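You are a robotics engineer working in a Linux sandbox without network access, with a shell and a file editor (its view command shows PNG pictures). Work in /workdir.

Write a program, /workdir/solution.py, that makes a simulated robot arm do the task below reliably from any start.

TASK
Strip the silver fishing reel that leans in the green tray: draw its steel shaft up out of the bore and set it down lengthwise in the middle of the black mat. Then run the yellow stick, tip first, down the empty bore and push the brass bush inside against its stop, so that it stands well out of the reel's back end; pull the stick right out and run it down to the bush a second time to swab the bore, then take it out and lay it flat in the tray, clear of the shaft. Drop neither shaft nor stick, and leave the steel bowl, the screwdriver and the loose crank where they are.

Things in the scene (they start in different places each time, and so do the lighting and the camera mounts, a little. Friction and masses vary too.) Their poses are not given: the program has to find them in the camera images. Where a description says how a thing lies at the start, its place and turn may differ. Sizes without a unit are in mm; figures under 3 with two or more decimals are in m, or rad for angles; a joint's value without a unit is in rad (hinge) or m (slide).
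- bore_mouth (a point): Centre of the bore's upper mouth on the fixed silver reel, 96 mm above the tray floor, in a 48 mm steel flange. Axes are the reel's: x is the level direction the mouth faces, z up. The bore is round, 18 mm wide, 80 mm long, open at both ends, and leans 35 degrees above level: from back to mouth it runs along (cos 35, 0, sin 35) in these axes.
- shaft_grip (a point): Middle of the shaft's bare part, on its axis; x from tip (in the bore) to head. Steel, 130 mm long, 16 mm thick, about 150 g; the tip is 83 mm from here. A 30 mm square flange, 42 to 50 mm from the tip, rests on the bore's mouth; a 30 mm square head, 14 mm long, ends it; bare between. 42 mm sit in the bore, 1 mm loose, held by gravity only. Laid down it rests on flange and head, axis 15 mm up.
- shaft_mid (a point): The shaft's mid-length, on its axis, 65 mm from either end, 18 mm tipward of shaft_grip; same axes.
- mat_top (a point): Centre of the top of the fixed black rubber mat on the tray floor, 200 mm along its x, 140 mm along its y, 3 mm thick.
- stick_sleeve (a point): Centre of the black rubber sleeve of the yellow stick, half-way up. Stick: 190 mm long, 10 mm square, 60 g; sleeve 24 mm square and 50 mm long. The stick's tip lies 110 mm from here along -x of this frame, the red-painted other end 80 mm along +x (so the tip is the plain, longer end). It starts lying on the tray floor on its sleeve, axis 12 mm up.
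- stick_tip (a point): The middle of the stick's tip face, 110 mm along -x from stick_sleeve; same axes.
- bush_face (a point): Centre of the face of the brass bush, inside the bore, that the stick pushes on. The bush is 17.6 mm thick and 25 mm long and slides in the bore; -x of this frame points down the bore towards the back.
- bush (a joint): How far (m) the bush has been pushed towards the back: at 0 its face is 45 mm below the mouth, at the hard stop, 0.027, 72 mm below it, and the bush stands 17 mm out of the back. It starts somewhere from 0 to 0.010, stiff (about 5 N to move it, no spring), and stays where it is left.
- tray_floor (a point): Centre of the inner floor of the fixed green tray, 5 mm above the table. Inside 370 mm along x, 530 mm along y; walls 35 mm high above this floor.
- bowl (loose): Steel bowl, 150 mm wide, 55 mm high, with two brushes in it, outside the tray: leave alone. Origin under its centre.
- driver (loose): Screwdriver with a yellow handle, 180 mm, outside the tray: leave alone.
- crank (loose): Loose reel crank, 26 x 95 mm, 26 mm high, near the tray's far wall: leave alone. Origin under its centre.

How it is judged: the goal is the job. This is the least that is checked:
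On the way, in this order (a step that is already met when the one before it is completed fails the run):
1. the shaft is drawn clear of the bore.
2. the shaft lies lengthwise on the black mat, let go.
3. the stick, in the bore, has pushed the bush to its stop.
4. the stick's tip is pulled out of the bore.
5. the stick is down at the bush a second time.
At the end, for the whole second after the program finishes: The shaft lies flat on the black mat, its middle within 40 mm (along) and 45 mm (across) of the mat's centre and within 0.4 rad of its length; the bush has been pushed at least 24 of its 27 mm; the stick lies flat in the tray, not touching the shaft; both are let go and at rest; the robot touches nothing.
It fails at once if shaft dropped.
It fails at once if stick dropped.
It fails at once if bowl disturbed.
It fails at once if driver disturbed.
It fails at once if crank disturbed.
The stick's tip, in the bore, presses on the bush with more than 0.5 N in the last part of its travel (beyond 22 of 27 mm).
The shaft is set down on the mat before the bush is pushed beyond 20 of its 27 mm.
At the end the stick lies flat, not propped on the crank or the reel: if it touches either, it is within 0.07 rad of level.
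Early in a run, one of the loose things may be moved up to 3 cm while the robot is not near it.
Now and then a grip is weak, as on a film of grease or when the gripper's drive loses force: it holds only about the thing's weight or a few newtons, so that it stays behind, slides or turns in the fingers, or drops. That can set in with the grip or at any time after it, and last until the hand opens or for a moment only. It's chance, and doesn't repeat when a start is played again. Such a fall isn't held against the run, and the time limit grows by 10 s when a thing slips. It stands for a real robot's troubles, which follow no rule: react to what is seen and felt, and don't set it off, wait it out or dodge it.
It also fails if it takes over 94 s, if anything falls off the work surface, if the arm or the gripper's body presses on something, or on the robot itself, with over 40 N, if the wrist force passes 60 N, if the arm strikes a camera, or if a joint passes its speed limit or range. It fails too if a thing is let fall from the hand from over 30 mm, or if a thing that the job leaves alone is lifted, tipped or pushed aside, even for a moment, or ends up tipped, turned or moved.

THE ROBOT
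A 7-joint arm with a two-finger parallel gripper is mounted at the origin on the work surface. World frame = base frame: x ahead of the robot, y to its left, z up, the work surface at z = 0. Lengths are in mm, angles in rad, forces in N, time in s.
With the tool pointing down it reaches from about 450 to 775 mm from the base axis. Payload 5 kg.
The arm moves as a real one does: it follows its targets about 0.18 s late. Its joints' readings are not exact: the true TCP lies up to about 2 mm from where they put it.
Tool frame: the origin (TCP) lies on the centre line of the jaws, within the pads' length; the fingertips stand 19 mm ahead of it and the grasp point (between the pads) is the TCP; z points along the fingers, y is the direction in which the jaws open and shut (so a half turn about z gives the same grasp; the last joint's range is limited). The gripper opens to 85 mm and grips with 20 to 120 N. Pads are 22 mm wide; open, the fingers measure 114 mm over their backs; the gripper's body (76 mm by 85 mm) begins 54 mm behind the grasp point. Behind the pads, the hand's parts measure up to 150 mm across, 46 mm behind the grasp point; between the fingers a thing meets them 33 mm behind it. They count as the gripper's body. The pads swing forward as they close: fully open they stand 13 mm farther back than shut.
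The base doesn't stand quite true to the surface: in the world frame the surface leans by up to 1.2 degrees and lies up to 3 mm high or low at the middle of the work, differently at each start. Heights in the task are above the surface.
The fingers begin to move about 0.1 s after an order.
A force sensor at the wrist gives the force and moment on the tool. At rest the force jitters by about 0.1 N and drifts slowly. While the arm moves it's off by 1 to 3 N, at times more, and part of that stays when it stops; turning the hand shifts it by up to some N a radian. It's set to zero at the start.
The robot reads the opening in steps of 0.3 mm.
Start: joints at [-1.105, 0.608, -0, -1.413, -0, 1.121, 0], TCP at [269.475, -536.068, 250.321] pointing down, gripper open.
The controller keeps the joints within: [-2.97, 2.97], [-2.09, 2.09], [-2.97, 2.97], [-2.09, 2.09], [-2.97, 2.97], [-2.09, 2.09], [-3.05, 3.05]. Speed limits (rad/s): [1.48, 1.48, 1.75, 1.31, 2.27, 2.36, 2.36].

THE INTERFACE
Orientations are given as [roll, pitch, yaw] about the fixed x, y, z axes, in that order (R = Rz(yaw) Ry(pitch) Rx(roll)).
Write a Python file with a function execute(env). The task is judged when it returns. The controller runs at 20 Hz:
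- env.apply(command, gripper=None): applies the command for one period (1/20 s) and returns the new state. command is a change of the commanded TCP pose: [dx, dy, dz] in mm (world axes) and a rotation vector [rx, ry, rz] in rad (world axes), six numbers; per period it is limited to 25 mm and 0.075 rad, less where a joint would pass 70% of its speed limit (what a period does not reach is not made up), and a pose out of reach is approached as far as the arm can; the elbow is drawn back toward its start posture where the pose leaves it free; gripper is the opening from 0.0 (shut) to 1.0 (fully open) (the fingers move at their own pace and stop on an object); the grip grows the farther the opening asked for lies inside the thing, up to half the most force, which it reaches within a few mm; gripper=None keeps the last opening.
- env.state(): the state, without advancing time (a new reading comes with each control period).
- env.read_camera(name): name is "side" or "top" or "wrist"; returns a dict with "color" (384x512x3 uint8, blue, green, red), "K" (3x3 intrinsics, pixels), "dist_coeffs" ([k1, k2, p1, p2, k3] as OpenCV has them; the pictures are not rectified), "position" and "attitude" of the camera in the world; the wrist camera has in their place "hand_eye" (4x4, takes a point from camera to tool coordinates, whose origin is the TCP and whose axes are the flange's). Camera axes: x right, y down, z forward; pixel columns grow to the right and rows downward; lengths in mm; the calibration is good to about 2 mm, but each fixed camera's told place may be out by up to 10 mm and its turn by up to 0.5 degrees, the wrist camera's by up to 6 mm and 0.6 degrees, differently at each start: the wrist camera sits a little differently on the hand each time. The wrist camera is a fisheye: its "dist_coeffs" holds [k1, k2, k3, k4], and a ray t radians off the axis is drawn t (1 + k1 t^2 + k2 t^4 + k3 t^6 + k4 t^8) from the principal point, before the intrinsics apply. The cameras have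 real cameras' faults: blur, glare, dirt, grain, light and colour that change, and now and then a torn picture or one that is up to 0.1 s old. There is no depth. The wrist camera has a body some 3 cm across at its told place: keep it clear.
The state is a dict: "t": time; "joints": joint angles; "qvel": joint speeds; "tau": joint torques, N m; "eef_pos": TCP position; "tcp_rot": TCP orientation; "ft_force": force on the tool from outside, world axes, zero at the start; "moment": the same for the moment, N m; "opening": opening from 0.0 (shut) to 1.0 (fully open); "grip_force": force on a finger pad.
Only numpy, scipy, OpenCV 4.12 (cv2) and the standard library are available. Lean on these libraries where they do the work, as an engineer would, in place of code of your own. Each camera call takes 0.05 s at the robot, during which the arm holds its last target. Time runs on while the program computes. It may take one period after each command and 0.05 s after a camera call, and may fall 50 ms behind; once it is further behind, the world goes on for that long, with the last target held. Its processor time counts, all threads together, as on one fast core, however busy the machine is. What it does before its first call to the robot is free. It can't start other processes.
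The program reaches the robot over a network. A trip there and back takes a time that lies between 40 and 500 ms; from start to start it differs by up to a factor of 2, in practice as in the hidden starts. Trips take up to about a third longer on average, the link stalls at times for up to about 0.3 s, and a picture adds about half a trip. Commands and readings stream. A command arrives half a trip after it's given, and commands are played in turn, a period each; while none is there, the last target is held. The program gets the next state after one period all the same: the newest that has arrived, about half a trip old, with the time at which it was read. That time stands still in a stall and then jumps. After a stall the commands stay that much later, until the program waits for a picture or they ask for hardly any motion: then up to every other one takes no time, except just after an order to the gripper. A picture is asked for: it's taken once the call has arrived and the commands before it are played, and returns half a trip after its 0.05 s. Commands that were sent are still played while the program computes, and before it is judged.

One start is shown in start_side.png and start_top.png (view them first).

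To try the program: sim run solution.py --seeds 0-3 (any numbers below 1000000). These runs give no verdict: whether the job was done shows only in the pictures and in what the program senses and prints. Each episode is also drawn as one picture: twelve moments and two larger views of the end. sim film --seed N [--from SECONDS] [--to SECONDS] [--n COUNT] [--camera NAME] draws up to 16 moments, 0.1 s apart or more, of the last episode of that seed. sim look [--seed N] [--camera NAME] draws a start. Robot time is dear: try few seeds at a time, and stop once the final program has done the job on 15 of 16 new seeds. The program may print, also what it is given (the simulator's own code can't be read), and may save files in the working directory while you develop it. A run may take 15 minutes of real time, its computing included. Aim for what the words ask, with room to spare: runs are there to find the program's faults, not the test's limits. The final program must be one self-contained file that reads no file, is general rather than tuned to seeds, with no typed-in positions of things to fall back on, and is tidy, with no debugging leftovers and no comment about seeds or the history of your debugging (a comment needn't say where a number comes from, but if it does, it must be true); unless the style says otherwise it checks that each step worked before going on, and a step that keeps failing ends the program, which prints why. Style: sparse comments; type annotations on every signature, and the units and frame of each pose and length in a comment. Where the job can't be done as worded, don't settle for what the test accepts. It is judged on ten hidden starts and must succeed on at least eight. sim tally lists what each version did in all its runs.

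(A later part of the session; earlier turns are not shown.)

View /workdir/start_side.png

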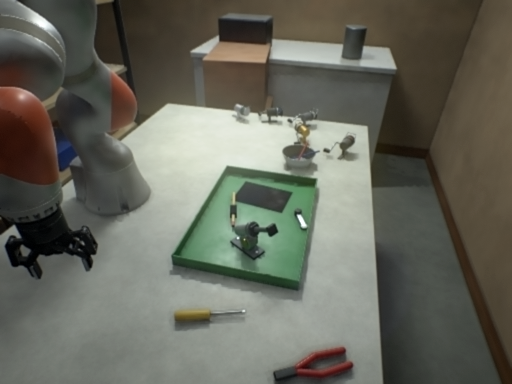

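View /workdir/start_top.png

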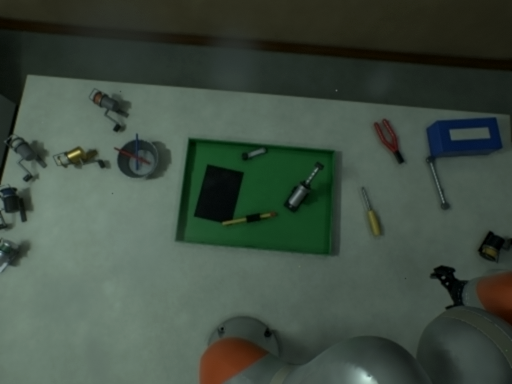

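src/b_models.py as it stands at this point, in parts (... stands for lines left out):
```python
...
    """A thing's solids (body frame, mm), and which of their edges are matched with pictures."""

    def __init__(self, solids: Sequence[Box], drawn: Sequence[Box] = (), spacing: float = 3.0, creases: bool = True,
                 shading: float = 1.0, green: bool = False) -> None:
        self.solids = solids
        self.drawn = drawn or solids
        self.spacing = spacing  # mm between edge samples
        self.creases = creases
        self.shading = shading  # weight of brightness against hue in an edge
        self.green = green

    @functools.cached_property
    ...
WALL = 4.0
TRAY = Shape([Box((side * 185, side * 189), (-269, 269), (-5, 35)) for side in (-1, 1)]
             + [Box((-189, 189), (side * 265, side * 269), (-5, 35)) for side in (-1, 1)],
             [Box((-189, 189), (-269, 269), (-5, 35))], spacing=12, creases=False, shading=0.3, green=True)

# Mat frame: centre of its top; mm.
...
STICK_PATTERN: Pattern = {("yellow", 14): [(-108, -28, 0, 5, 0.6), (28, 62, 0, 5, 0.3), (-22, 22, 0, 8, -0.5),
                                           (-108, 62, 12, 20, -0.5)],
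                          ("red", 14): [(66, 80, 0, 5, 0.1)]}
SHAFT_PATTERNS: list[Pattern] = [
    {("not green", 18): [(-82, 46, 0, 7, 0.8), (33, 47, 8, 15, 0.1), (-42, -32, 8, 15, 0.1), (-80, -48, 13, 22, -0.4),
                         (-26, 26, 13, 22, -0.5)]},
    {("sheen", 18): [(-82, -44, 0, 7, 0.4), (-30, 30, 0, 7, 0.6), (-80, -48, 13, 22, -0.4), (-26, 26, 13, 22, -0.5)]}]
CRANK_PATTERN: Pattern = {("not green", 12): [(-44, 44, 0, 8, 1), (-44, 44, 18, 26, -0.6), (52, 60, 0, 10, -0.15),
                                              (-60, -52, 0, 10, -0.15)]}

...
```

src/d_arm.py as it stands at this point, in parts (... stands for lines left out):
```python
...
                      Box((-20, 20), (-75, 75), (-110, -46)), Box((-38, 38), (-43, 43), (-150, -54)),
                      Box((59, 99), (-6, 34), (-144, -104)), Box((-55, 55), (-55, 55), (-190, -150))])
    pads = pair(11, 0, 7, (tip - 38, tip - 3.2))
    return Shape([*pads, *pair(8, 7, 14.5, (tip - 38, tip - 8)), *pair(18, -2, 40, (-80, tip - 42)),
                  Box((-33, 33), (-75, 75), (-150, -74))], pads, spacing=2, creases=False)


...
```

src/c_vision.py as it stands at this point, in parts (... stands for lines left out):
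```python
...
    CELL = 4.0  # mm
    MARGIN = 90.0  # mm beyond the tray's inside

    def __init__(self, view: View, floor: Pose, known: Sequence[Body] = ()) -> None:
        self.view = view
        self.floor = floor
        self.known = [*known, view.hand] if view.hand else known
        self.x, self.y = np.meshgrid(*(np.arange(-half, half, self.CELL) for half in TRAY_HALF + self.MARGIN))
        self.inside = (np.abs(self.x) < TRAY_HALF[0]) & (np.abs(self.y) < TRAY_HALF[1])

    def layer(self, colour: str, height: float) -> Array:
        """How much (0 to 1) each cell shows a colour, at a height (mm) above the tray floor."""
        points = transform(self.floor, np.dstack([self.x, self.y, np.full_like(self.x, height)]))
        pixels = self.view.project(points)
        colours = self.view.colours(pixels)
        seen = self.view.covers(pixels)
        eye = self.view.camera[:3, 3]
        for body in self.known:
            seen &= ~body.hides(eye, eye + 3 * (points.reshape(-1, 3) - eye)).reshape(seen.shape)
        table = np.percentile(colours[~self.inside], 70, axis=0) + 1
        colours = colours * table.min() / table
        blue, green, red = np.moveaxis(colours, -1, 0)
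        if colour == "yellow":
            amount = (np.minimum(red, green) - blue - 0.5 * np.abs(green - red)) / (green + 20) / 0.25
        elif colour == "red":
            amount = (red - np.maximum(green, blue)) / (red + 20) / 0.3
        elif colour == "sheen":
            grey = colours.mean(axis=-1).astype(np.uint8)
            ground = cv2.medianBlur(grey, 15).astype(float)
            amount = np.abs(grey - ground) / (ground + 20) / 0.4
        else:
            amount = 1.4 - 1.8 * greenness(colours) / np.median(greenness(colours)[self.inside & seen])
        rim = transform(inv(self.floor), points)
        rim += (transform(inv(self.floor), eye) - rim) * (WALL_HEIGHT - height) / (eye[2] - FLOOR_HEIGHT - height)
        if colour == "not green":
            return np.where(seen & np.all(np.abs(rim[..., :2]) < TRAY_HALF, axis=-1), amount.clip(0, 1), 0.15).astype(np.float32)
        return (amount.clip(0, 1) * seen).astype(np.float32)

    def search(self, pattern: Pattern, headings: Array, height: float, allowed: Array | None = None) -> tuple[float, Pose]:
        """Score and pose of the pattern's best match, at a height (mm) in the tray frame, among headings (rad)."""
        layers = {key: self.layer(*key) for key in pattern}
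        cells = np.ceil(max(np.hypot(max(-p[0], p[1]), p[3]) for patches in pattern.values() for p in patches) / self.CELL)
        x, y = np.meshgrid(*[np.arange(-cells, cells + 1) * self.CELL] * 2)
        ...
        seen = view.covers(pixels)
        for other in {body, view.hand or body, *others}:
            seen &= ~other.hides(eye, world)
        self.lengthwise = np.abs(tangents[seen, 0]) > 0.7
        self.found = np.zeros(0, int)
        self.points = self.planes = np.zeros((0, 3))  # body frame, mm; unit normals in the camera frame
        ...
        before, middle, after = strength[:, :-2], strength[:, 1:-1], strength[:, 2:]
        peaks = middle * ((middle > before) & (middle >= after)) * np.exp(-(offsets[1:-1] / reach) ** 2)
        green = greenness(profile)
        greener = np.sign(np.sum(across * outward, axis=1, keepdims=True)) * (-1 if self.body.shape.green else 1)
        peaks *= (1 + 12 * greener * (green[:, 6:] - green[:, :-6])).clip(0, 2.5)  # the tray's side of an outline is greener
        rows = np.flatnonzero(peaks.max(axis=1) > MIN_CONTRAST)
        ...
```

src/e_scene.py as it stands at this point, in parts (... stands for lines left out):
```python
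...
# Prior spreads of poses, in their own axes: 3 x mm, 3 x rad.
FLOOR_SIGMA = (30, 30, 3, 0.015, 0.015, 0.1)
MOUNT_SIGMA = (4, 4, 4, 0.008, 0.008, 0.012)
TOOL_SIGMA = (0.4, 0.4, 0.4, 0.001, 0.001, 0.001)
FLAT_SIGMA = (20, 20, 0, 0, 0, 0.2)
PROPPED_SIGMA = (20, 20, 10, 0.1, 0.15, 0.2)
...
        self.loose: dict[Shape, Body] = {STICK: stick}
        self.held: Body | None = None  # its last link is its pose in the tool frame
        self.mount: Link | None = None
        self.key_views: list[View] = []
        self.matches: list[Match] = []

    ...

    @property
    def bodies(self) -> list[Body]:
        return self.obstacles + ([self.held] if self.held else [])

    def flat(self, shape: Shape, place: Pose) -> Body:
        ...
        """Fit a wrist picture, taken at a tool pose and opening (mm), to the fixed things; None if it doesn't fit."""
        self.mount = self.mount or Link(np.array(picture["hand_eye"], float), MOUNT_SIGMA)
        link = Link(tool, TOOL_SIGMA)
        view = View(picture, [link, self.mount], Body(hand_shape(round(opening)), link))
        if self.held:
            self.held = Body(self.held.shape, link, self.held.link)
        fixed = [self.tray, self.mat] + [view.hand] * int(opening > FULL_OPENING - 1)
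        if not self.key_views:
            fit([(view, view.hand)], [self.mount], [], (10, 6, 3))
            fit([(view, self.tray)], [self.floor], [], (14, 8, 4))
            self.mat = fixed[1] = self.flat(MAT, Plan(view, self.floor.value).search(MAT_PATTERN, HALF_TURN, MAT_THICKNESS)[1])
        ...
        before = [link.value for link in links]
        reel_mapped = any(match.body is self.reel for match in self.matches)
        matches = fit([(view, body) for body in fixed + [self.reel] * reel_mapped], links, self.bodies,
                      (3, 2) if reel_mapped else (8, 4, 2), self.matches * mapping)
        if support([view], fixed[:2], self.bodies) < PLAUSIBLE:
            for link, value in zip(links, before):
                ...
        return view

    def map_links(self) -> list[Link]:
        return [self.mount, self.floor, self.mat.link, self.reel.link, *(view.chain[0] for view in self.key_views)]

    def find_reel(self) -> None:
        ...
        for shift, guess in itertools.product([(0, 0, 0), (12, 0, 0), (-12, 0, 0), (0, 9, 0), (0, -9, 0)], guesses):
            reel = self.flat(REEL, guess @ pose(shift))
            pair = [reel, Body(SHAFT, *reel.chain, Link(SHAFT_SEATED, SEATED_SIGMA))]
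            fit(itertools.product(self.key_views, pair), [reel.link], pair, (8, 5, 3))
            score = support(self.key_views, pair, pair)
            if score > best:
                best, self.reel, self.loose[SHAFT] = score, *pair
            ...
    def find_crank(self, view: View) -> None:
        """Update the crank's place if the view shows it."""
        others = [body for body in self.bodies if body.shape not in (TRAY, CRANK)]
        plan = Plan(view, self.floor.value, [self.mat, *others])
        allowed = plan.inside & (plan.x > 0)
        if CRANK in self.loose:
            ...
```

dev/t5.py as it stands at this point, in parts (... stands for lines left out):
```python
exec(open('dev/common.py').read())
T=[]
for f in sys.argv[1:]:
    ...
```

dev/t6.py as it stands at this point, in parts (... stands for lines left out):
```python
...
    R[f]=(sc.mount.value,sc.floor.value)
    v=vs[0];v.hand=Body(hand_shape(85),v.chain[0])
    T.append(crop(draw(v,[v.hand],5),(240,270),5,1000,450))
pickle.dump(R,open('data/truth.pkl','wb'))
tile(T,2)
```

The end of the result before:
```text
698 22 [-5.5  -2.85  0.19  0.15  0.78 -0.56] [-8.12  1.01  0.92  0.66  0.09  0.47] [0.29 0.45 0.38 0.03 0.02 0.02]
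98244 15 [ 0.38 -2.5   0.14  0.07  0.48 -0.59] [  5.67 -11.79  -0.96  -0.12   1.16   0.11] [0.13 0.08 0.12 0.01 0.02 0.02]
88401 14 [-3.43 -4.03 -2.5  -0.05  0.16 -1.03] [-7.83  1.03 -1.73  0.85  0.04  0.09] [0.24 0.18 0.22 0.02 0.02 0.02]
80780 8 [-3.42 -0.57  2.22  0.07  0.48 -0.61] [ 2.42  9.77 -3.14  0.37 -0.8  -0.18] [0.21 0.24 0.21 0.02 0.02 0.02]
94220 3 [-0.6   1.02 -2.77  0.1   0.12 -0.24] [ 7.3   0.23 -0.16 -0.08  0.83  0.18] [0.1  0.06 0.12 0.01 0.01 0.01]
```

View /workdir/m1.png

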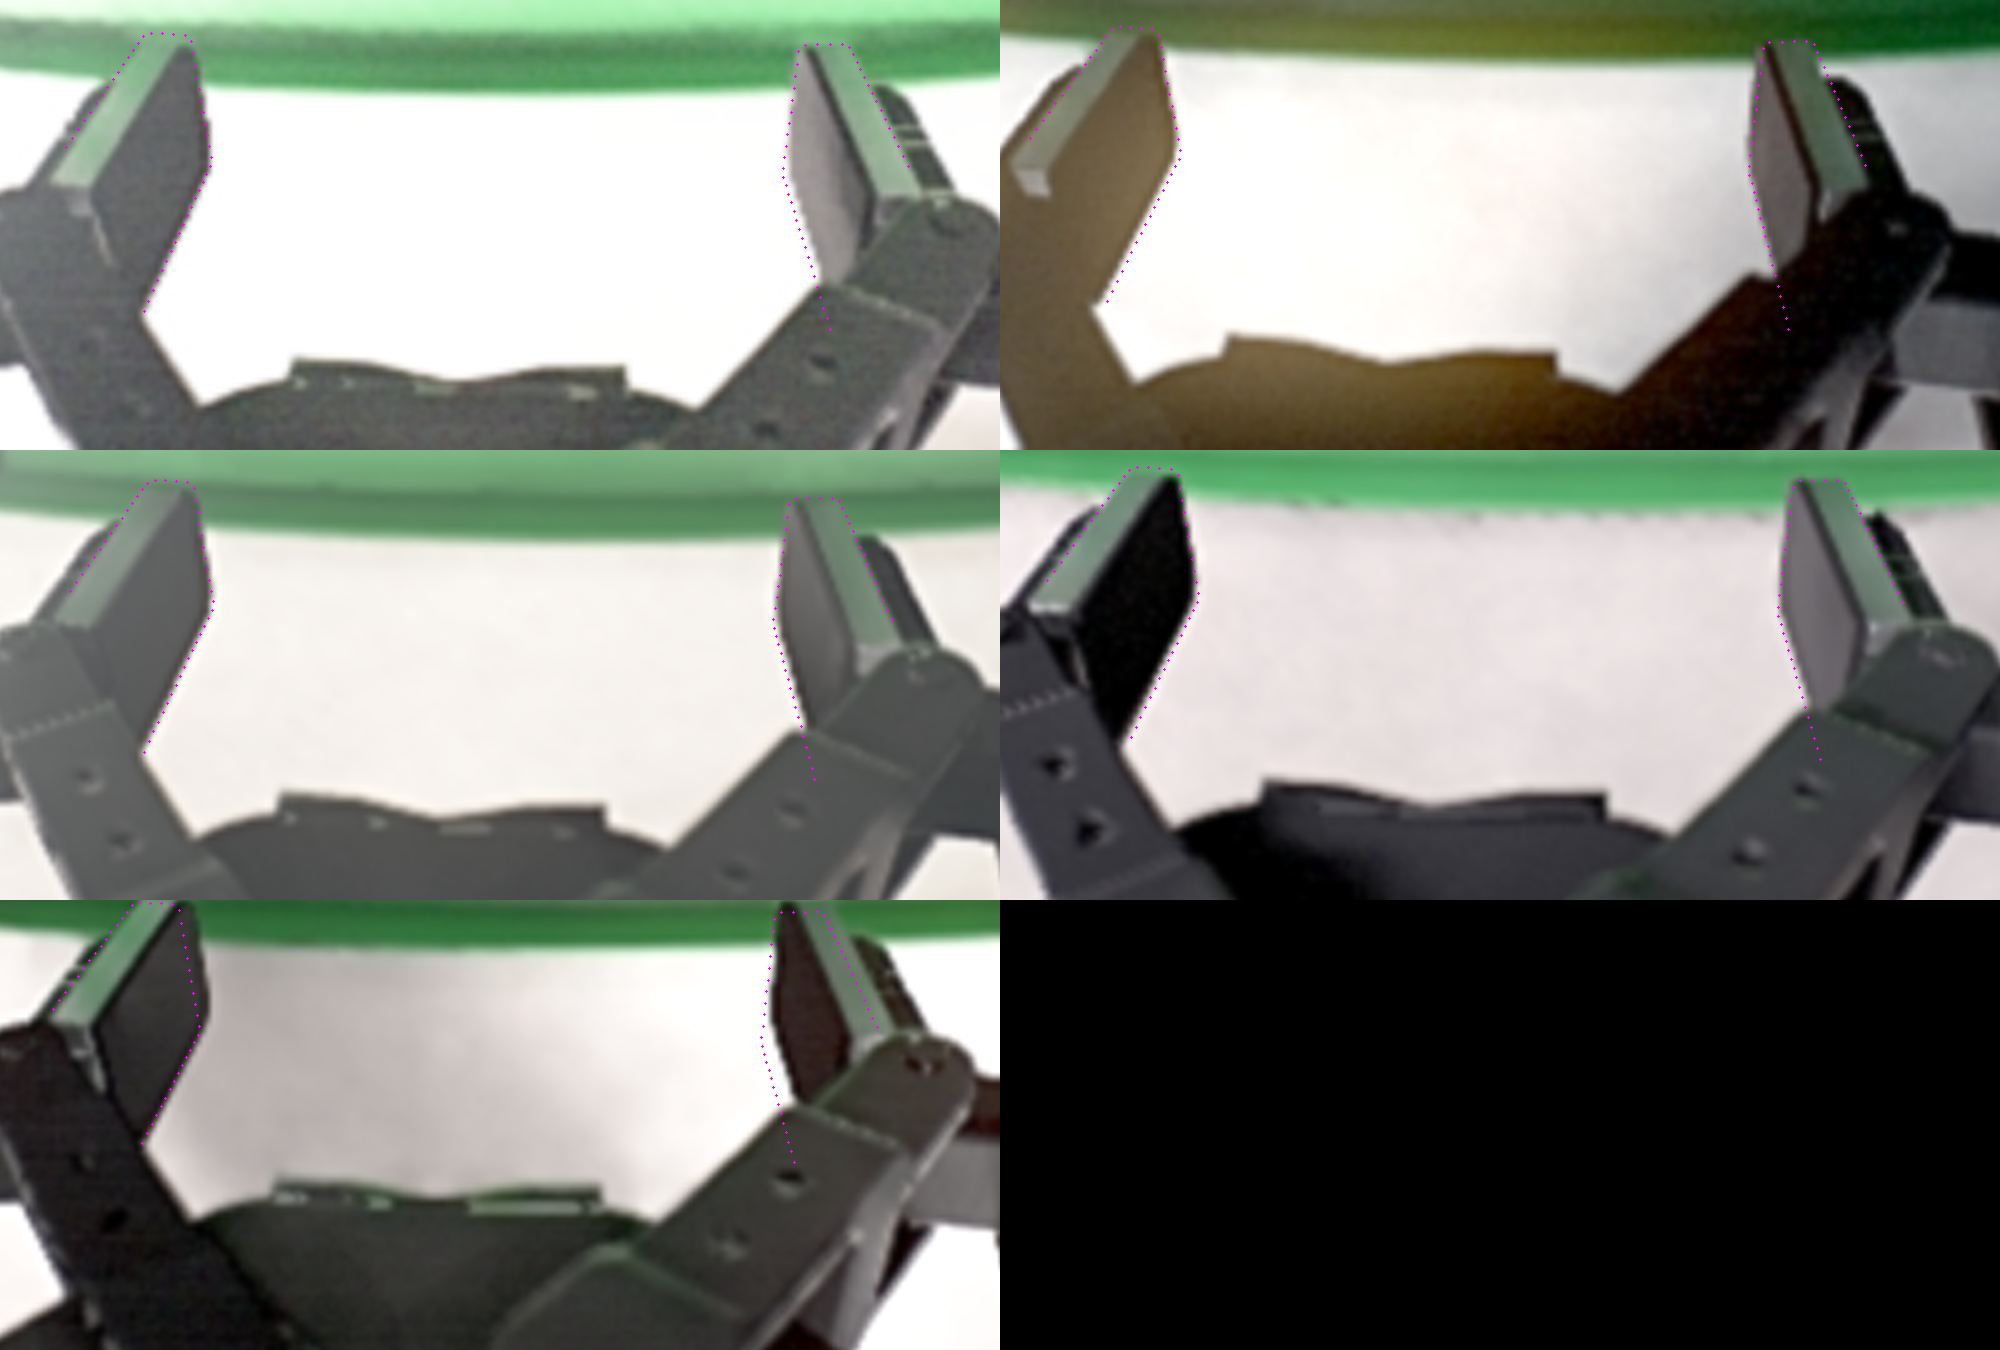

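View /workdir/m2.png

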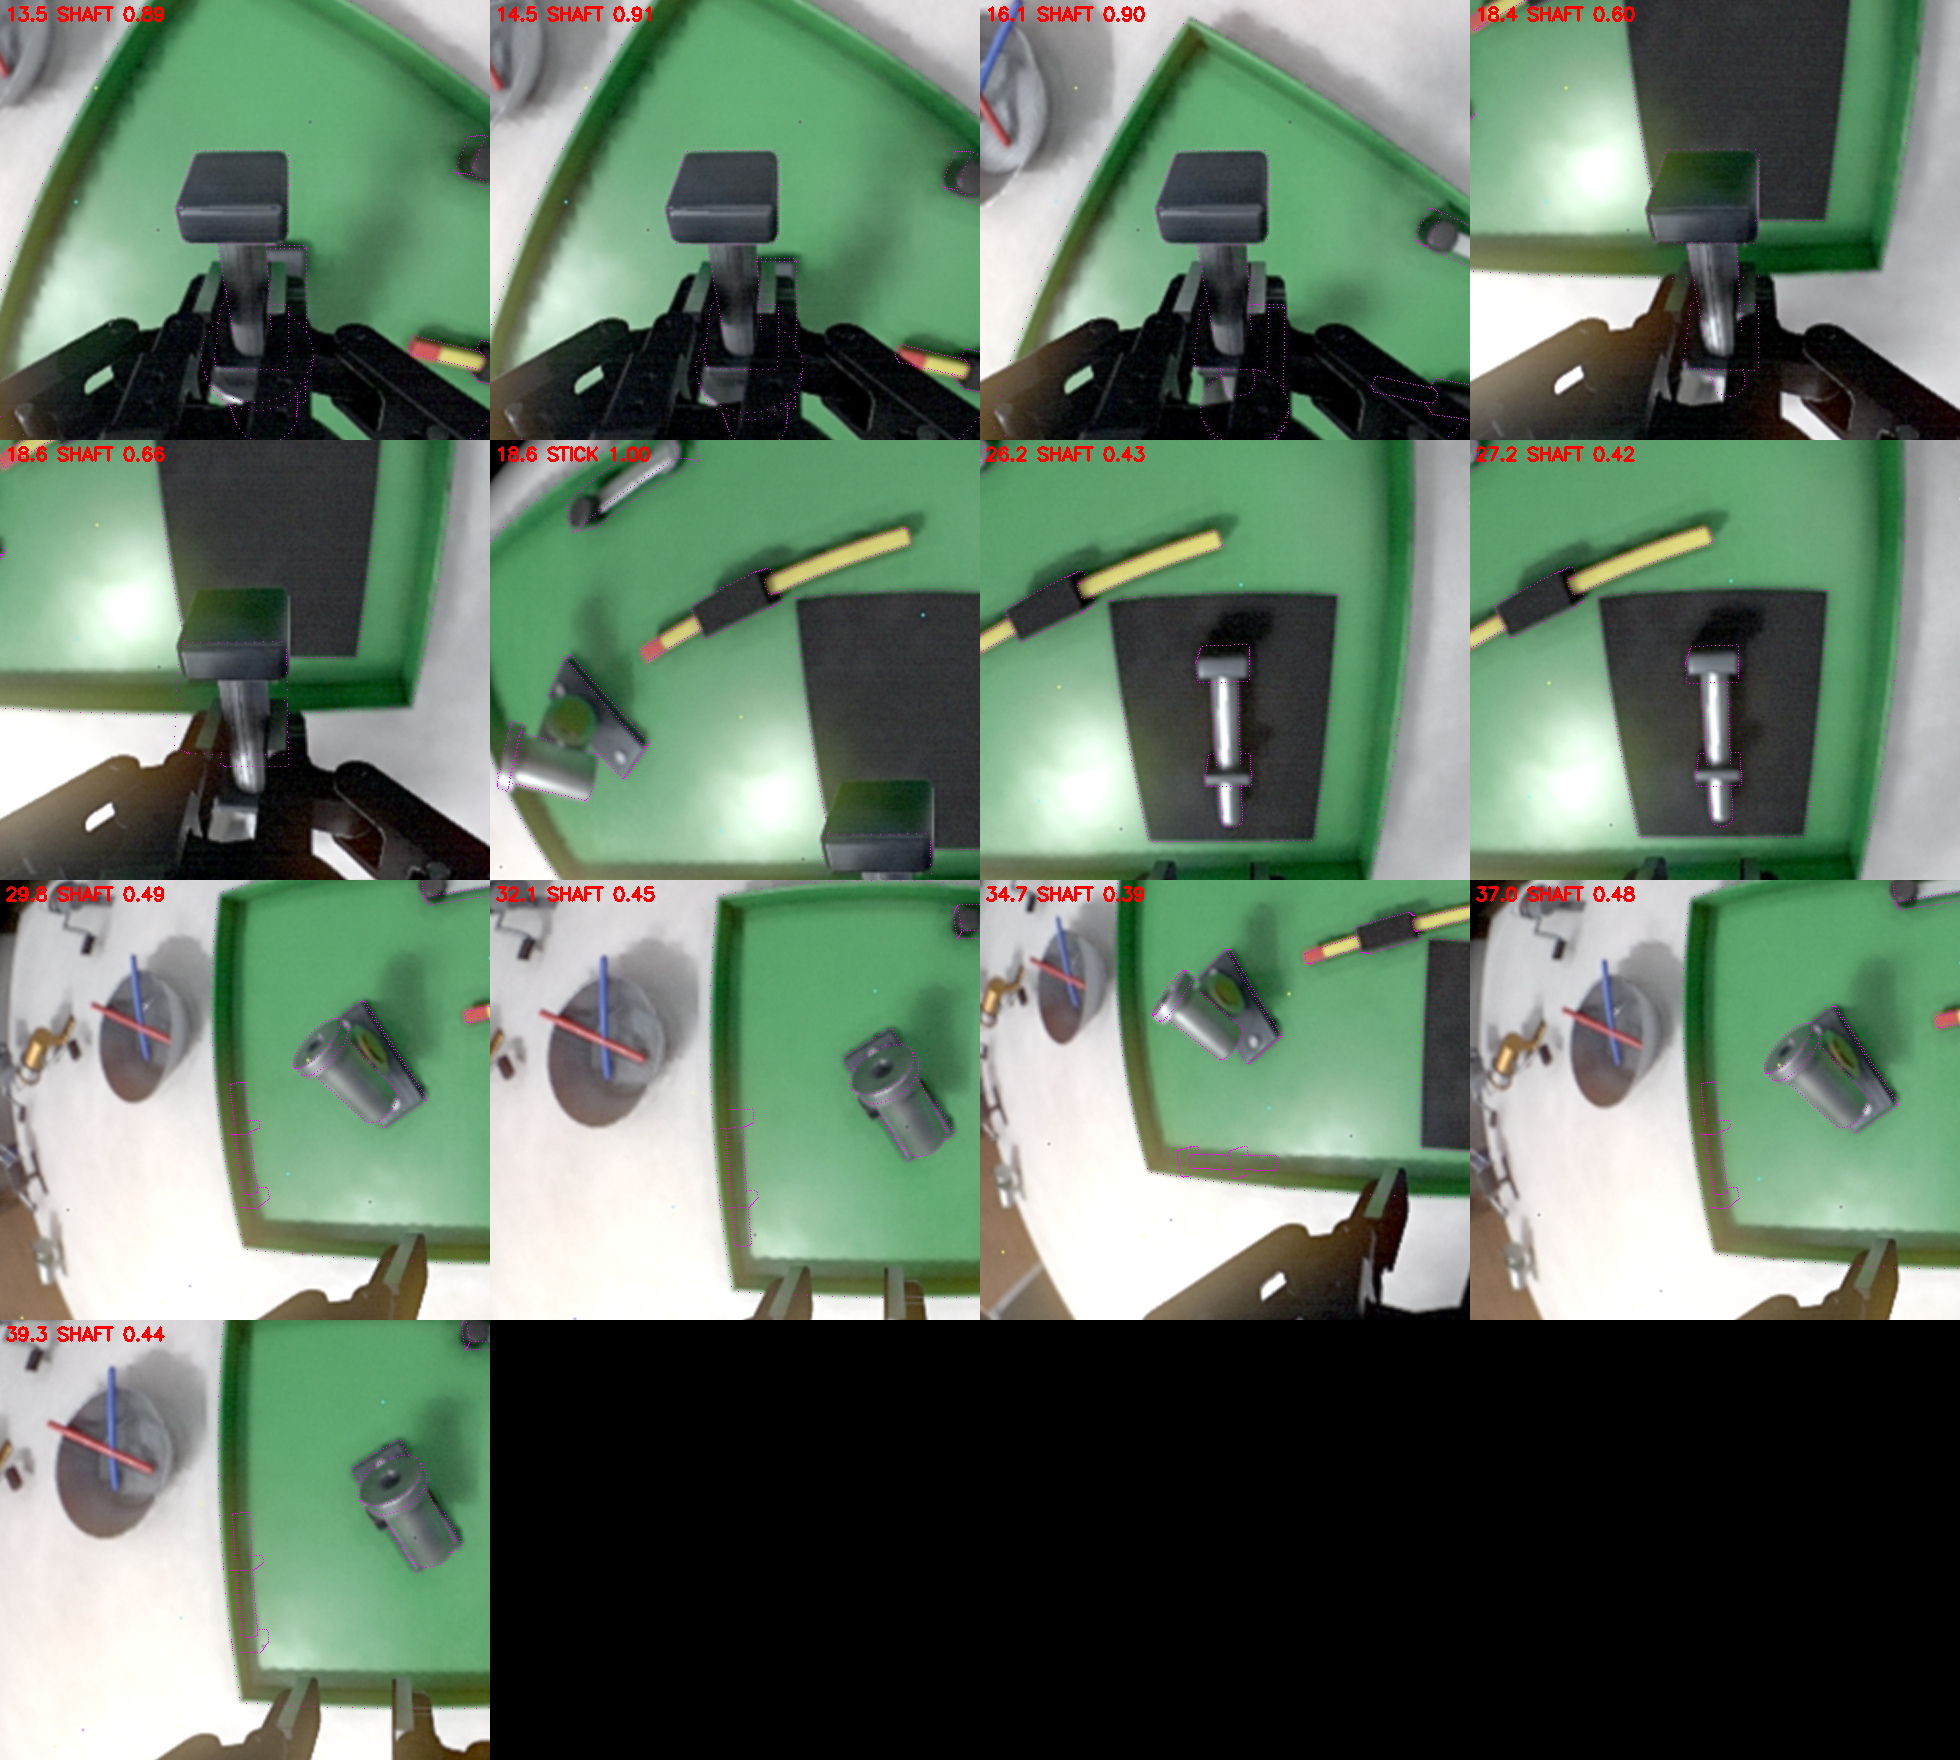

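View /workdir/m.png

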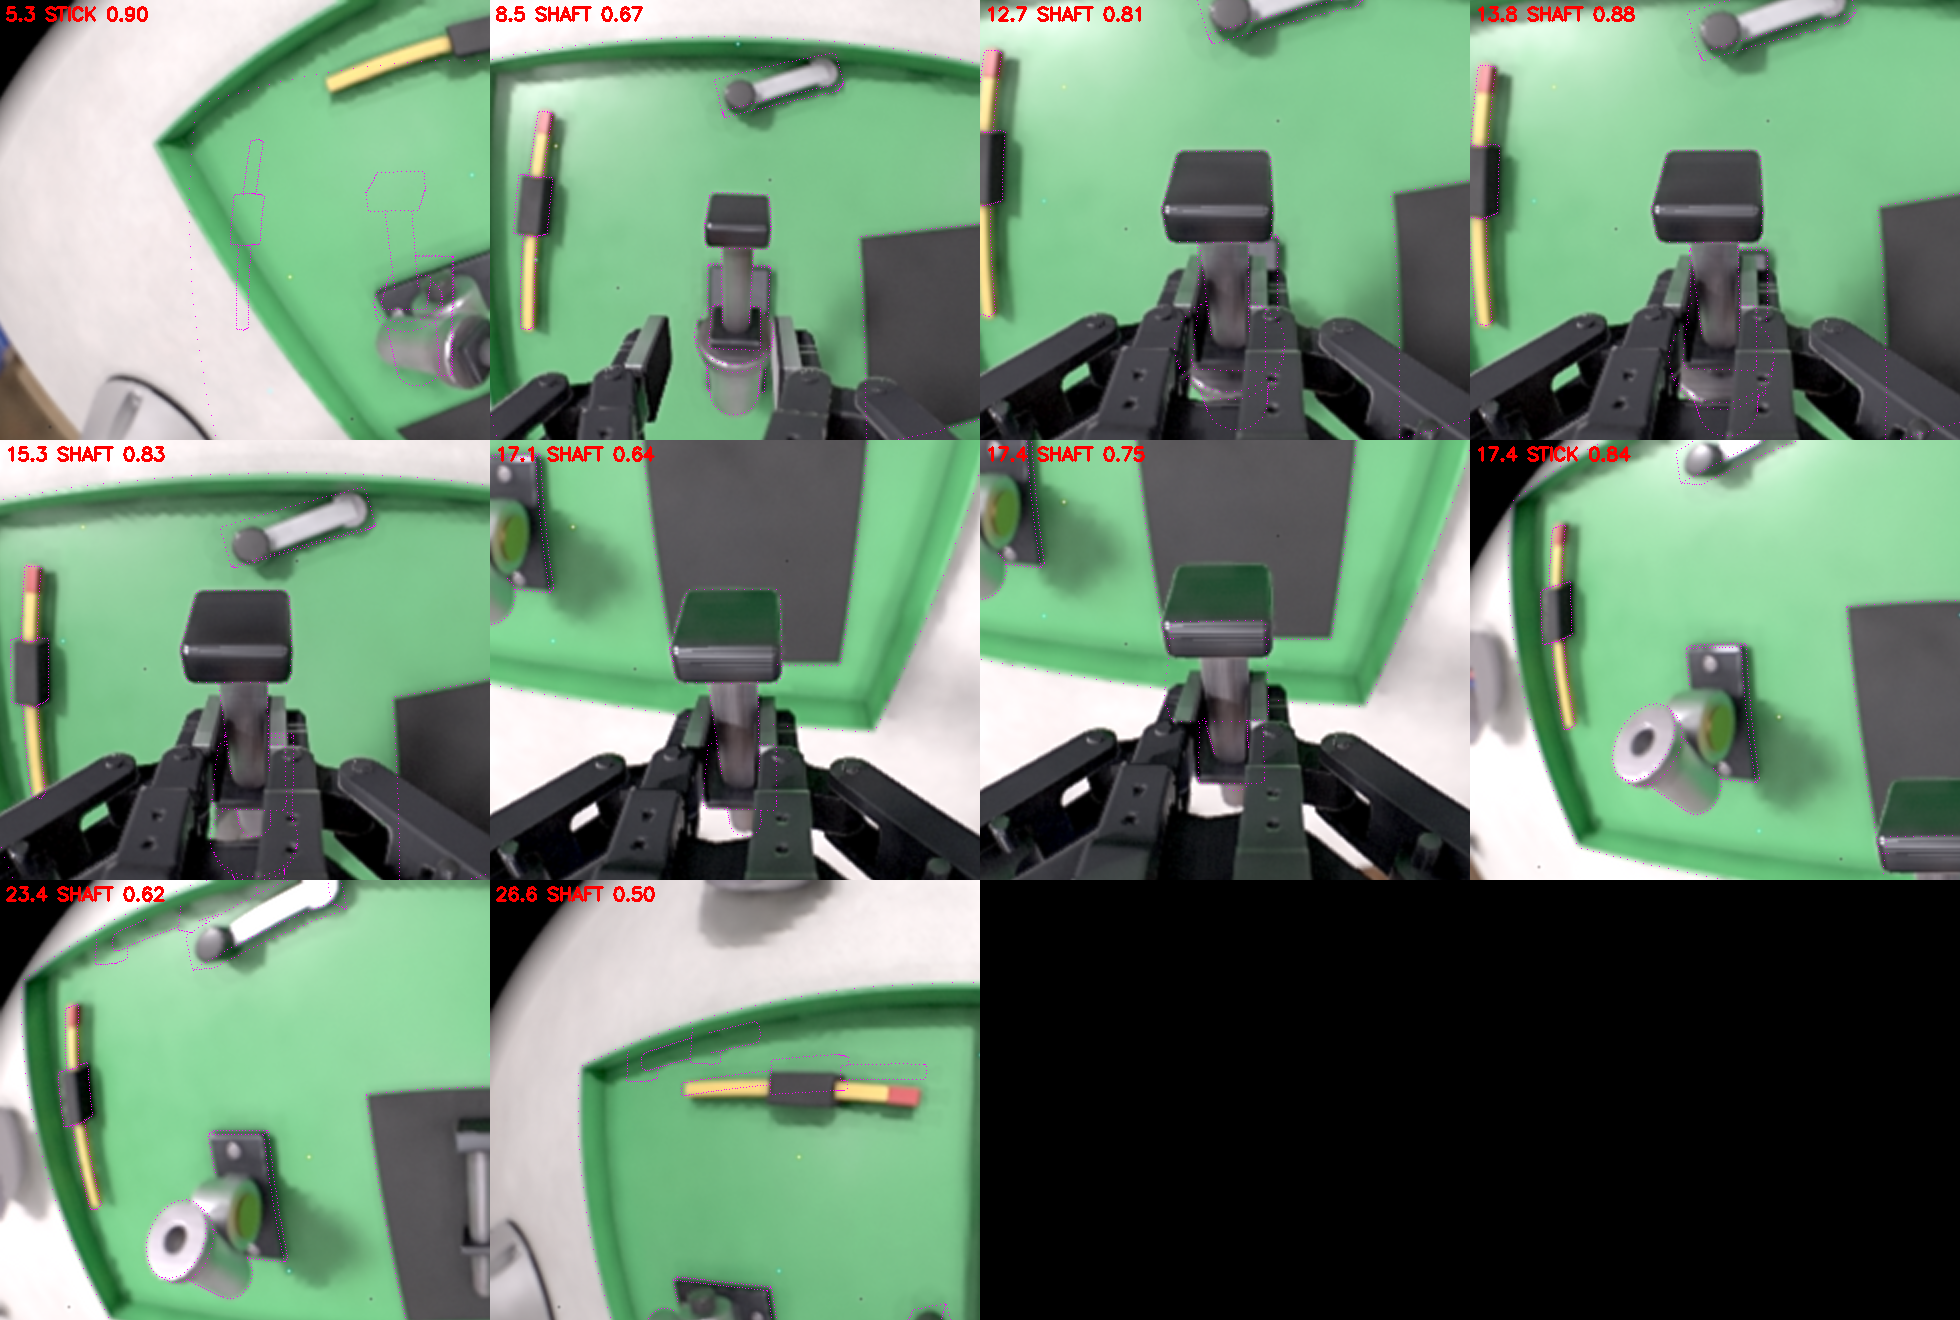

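```bash
cd /workdir; python3 - <<'E'
s=open('src/b_models.py').read()
s=s.replace('green: bool = False','greener_outside: int = 1').replace('self.green = green','self.greener_outside = greener_outside  # 1 if its outline is greener outside than inside, -1 if less so, or 0').replace('green=True','greener_outside=-1')
a=s.index('SHAFT_PATTERNS');b=s.index('CRANK_PATTERN')
s=s[:a]+'''SHAFT_PATTERN: Pattern = {("not green", 18): [(-30, 46, 0, 6, 0.5), (-82, -44, 0, 6, 0.3), (33, 47, 8, 15, 0.1), (-42, -32, 8, 15, 0.1),
                                              (-80, -52, 13, 22, -0.3), (-22, 22, 13, 22, -0.5), (60, 80, 0, 6, -0.15)]}
'''+s[b:]
open('src/b_models.py','w').write(s)

s=open('src/d_arm.py').read()
s=s.replace('''    return Shape([*pads, *pair(8, 7, 14.5, (tip - 38, tip - 8)), *pair(18, -2, 40, (-80, tip - 42)),
                  Box((-33, 33), (-75, 75), (-150, -74))], pads, spacing=2, creases=False)''','''    return Shape([*pads, *pair(13, 1, 14.5, (tip - 42, tip)), *pair(20, -6, 40, (-80, tip - 40)),
                  Box((-33, 33), (-75, 75), (-150, -74))], pads, spacing=2, creases=False, greener_outside=0)''')
open('src/d_arm.py','w').write(s)

s=open('src/c_vision.py').read()
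s=s.replace('''known: Sequence[Body] = ()) -> None:
''','''known: Sequence[Body] = (), mat: Body | None = None) -> None:
        """Known bodies are left out; if the mat is given, what is bright on it counts as not green."""
        self.mat = mat
''')
a=s.index('    def layer');b=s.index('    def search')
s=s[:a]+'''    def layer(self, colour: str, height: float) -> Array:
        """How much (0 to 1) each cell shows a colour, at a height (mm) above the tray floor."""
        cells = np.dstack([self.x, self.y, np.full_like(self.x, height)])
        points, eye = transform(self.floor, cells), self.view.camera[:3, 3]
        pixels = self.view.project(points)
        seen = self.view.covers(pixels)
        for body in self.known:
            seen &= ~body.hides(eye, eye + 3 * (points.reshape(-1, 3) - eye)).reshape(seen.shape)
        colours = self.view.colours(pixels)
        table = np.percentile(colours[~self.inside], 70, axis=0) + 1
        colours = colours * table.min() / table
        blue, green, red = np.moveaxis(colours, -1, 0)
        if colour == "yellow":
            return seen * np.clip((np.minimum(red, green) - blue - 0.5 * np.abs(green - red)) / (green + 20) / 0.25, 0, 1)
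        if colour == "red":
            return seen * np.clip((red - np.maximum(green, blue)) / (red + 20) / 0.3, 0, 1)
        sight = transform(inv(self.floor), eye) - cells
        sight /= sight[..., 2:]
        seen &= np.all(np.abs(cells + sight * (WALL_HEIGHT - height))[..., :2] < TRAY_HALF, axis=-1)
        amount = 1.4 - 1.8 * greenness(colours) / max(np.median(greenness(colours)[seen if seen.any() else self.inside]), 0.05)
        if self.mat:
            on_mat = transform(inv(self.mat.pose) @ self.floor, cells + sight * (MAT_THICKNESS - height))
            beyond = MAT.solids[0].excess(on_mat)[..., :2].max(axis=-1)
            seen &= np.abs(beyond) > 3
            if np.any(seen & (beyond < 0)):
                black = np.median(green[seen & (beyond < 0)])
                amount = np.where(beyond < 0, (green - black) / (0.4 * black + 8), amount)
        return np.where(seen, amount.clip(0, 1), 0.15)

'''+s[b:]
s=s.replace('{key: self.layer(*key) for key in pattern}','{key: self.layer(*key).astype(np.float32) for key in pattern}')
s=s.replace('''        self.lengthwise =''','''        on_mat = np.zeros(len(world), bool)
        for mat in (other for other in others if other.shape is MAT and other is not body):
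            on_mat = mat.hides(eye, eye + 4 * (world - eye))
        if body.shape in (SHAFT, REEL):  # dark steel has no outline against the mat
            seen &= ~on_mat
        outward *= body.shape.greener_outside * ~on_mat[:, None]
        self.lengthwise =''')
s=s.replace(''' * (-1 if self.body.shape.green else 1)''','')
open('src/c_vision.py','w').write(s)

s=open('src/e_scene.py').read()
s=s.replace('return self.obstacles + ([self.held]','return [self.mat, *self.obstacles] + ([self.held]')
s=s.replace('TOOL_SIGMA =','PAD_SIGMA = (0.6, 0.3, 0.8, 0.02, 0.02, 0.02)\nTOOL_SIGMA =')
s=s.replace('''        self.key_views: list''','''        self.pads = Link(pose(), PAD_SIGMA)
        self.key_views: list''').replace('Body(hand_shape(round(opening)), link))','Body(hand_shape(round(opening)), link, self.pads))').replace('return [self.mount, self.floor,','return [self.mount, self.pads, self.floor,')
s=s.replace('[self.mount], [], (10, 6, 3))','[self.mount, self.pads], [], (12, 6, 3))')
s=s.replace('(3, 2) if reel_mapped else (8, 4, 2)','(8, 4, 2) if len(self.key_views) < 3 else (4, 2)')
s=s.replace('[reel.link], pair, (8, 5, 3))','[reel.link], [self.mat, *pair], (8, 5, 3))').replace('support(self.key_views, pair, pair)','support(self.key_views, pair, [self.mat, *pair])')
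s=s.replace('Plan(view, self.floor.value, [self.mat, *others])','Plan(view, self.floor.value, others)')
open('src/e_scene.py','w').write(s)
E
cat > dev/t5.py <<'E'
exec(open('dev/common.py').read())
T=[];R=pickle.load(open('data/truth.pkl','rb'));D=[1,1,1,57,57,57]
for f in sys.argv[1:]:
    pics,log,_=pickle.load(open(f'data/old/r{f}.pkl','rb'))
    sc=Scene(pics[0][1]);print(f)
    for k in range(1,min(13,len(pics))):
        s=pics[k][2];v=sc.register(pics[k][1],toolof(s),s['opening']*85)
        if k==2: t=time.time();sc.find_reel();print('reel',support(sc.key_views,[sc.reel,sc.loose[SHAFT]],sc.bodies),time.time()-t)
        if k in(1,2,3,7,9):print(k,difference(R[f][0],sc.mount.value)*D,difference(R[f][1],sc.floor.value)*D,dev(sc.pads),sc.reel.pose[:3,3], v and [round(support([v],[b],sc.bodies),2) for b in (sc.tray,sc.mat,v.hand)])
        if k==1: T.append(crop(draw(v,[v.hand],5),(240,270),5,1000,450))
        if k==3: del sc.loose[SHAFT]
        if 19<s['t']<30 and s['opening']>.3: 
            P=Plan(v,sc.floor.value,[sc.reel,sc.loose[STICK]],sc.mat);r=P.search(SHAFT_PATTERN,FULL_TURN,18);print('shaft',s['t'],r[0],(inv(sc.mat.link.value)@r[1])[:2,3],heading_of(inv(sc.mat.link.value)@r[1]))
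tile(T,2)
E
python3 dev/t5.py 698 98244 88401 80780 94220
```

```text
698
1 [-1.32  2.44 -0.65  0.35 -0.13  1.11] [-2.46  2.02 -1.32  0.12 -0.16 -1.2 ] [-0.03  0.02 -0.05  0.08  0.17 -0.48] [481.01 177.63 102.92] [0.98, 1.0, 0.96]
reel 0.6388772411483482 0.7361211776733398
2 [ 0.85  1.14 -1.6   0.2  -0.17  0.24] [-0.85  1.83  1.71  0.06  0.04 -0.32] [ 0.68  0.33 -0.49  0.09  0.17 -0.63] [494.61 175.82 105.94] [0.99, 0.96, 0.87]
3 [ 1.43  0.79 -1.16  0.18 -0.23  0.13] [-0.84  1.35  0.8   0.02  0.11 -0.21] [ 1.04  0.23 -0.22  0.17 -0.07 -0.58] [494.44 175.81 104.98] [0.91, 1.0, 0.77]
7 [ 1.66  0.63 -0.19  0.06 -0.24  0.28] [-0.57  0.09 -0.44  0.1   0.06 -0.25] [ 1.22  0.12  0.56  0.08 -0.19 -0.37] [494.49 175.5  103.95] [0.8, 1.0, 0.33]
9 [ 2.22  0.81  0.34  0.07 -0.3   0.38] [-0.14  0.14 -0.88  0.11  0.13 -0.31] [ 1.48  0.13  0.94 -0.03 -0.3  -0.28] [494.48 175.83 103.59] [0.8, 1.0, 0.63]
shaft 24.3583 0.7851278185844421 [22.85  0.  ] 0.005513547190194282
shaft 26.9167 0.6889695525169373 [31.61  1.85] 0.005513547190194282
98244
1 [-0.89  1.96 -2.24  0.17  0.15  0.68] [-0.13 -0.29  1.99  0.2  -0.25 -0.71] [-0.04 -0.01  0.13  0.21  0.15 -0.12] [542.83 112.92 102.17] [1.0, 0.98, 0.87]
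reel 0.6925448165790609 0.7437849044799805
2 [-0.95  1.99 -1.88  0.15  0.02  0.71] [-1.08  0.16  1.17  0.11 -0.25 -0.73] [-0.02  0.02  0.01  0.18  0.23 -0.07] [561.75 119.12 100.86] [1.0, 0.95, 0.93]
3 [-0.14  1.22 -1.64  0.1  -0.02  0.3 ] [-0.63  0.22  0.87  0.07 -0.09 -0.31] [ 0.43 -0.    0.21  0.25 -0.02 -0.29] [561.32 119.61 100.4 ] [0.91, 0.35, 0.7]
7 [ 0.12  0.5  -1.04 -0.06 -0.03  0.05] [ 0.2  -0.83  0.21  0.09 -0.29 -0.05] [ 0.61  0.01  0.64  0.12 -0.11 -0.48] [561.8  119.75  99.85] [0.98, 0.8, 0.5]
9 [ 0.21  0.56 -1.18 -0.07 -0.01 -0.02] [ 0.53 -1.33  0.22  0.15 -0.36  0.03] [ 0.77  0.16  0.46  0.01 -0.13 -0.64] [562.11 120.2  100.03] [1.0, 0.97, 0.9]
shaft 26.2 0.8158561587333679 [12.59  0.69] 0.054509527212697875
shaft 27.2333 0.8183304071426392 [16.59  0.91] 0.054509527212697875
shaft 29.825 0.9084421992301941 [20.8  -2.86] -0.032756935387018536
88401
1 [-1.33  1.21 -1.08 -0.2   0.13  1.06] [-0.58 -1.19  0.43 -0.37 -0.04 -1.01] [-0.07  0.01 -0.   -0.27  0.03  0.22] [527.82  10.6   99.8 ] [1.0, 1.0, 1.0]
reel 0.77895523803621 0.3215138912200928
2 [-0.9   1.6  -1.37  0.26  0.14  0.62] [-0.21  1.19  1.68  0.14 -0.22 -0.58] [-0.09  0.08 -0.05  0.17  0.34  0.01] [541.33   6.24 101.07] [1.0, 1.0, 0.94]
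3 [-0.53  0.94 -1.33  0.18  0.1   0.31] [-0.15  1.09  1.53  0.15 -0.15 -0.28] [ 0.11  0.07 -0.05  0.2   0.22 -0.2 ] [541.37   6.38 100.92] [1.0, 1.0, 0.7]
7 [-0.12  0.26 -0.86  0.05 -0.01  0.11] [-0.16  0.38  1.03  0.03 -0.03 -0.1 ] [ 0.21  0.01  0.26  0.19  0.12 -0.27] [541.09   6.06 100.4 ] [1.0, 0.84, 0.37]
shaft 19.8917 0.6975077390670776 [10.98  1.34] 0.004591575712689103
9 [ 0.1   0.03 -0.68 -0.   -0.05  0.09] [-0.14  0.26  0.98 -0.02 -0.04 -0.09] [ 0.31 -0.04  0.39  0.19  0.06 -0.23] [541.09   6.05 100.35] [1.0, 1.0, 0.9]
shaft 21.8167 0.7429924607276917 [ 159.07 -298.25] -0.43172704618628255
80780
1 [-0.04  1.9  -2.09  0.18 -0.2   0.8 ] [-1.78  0.36  2.19  0.01  0.28 -0.73] [ 0.    0.01 -0.08  0.04  0.    0.01] [506.45  37.78 100.01] [1.0, 1.0, 0.87]
reel 0.7118348320915758 0.8280208110809326
2 [-0.98  1.15 -2.3   0.15  0.11  0.33] [-1.11  0.33  2.03  0.12 -0.29 -0.34] [-0.16  0.04 -0.06  0.14  0.12 -0.35] [523.42  33.42  99.9 ] [1.0, 0.98, 0.89]
3 [-0.59  0.93 -2.23  0.16  0.08  0.16] [-1.04  0.42  1.79  0.16 -0.17 -0.18] [ 0.09  0.04 -0.07  0.2  -0.01 -0.46] [523.35  33.71  99.72] [0.91, 1.0, 0.7]
7 [-0.11  0.34 -1.3   0.06 -0.04 -0.05] [-0.68 -0.46  0.89  0.12 -0.07  0.06] [ 0.22 -0.    0.6   0.15 -0.12 -0.58] [523.24  33.32  98.81] [0.97, 0.86, 0.2]
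9 [ 0.15  0.36 -0.92  0.05 -0.08 -0.05] [-0.56 -0.75  0.39  0.15 -0.14  0.07] [ 0.46  0.04  0.73  0.09 -0.22 -0.61] [523.21  33.45  98.31] [0.98, 0.97, 0.77]
shaft 23.3917 0.8212612867355347 [30.22 -0.35] -0.04341456836913199
shaft 26.6083 0.6754851937294006 [186.62 330.09] -0.2179474935685645
94220
1 [-1.46 -0.73 -3.03  0.03 -0.08  0.36] [-2.17  0.04  2.02  0.2   0.03 -0.3 ] [ 0.03  0.01  0.37  0.11  0.09 -0.17] [593.36  76.57 102.23] [1.0, 0.98, 0.93]
reel 0.692945360450706 0.7731916904449463
2 [-1.62 -1.14 -3.53 -0.01  0.11  0.06] [-1.22  0.75  3.21  0.02 -0.22 -0.06] [-0.07 -0.01  0.54 -0.01  0.33 -0.5 ] [597.41  79.1  103.37] [1.0, 0.97, 0.86]
3 [-1.2  -1.43 -3.37 -0.04  0.08 -0.08] [-1.08  0.67  2.9   0.04 -0.18  0.09] [ 0.19 -0.02  0.61  0.01  0.21 -0.54] [597.36  79.25 103.03] [1.0, 1.0, 0.6]
7 [-0.99 -1.46 -3.12 -0.04  0.06 -0.09] [-1.01  0.38  2.34  0.09 -0.19  0.12] [ 0.37 -0.02  0.68 -0.02  0.13 -0.52] [597.36  79.18 102.56] [1.0, 1.0, 0.6]
9 [-0.93 -1.46 -3.08 -0.05  0.05 -0.09] [-0.99  0.32  2.22  0.1  -0.19  0.13] [ 0.42 -0.01  0.67 -0.03  0.11 -0.51] [597.36  79.19 102.46] [1.0, 1.0, 0.6]
```

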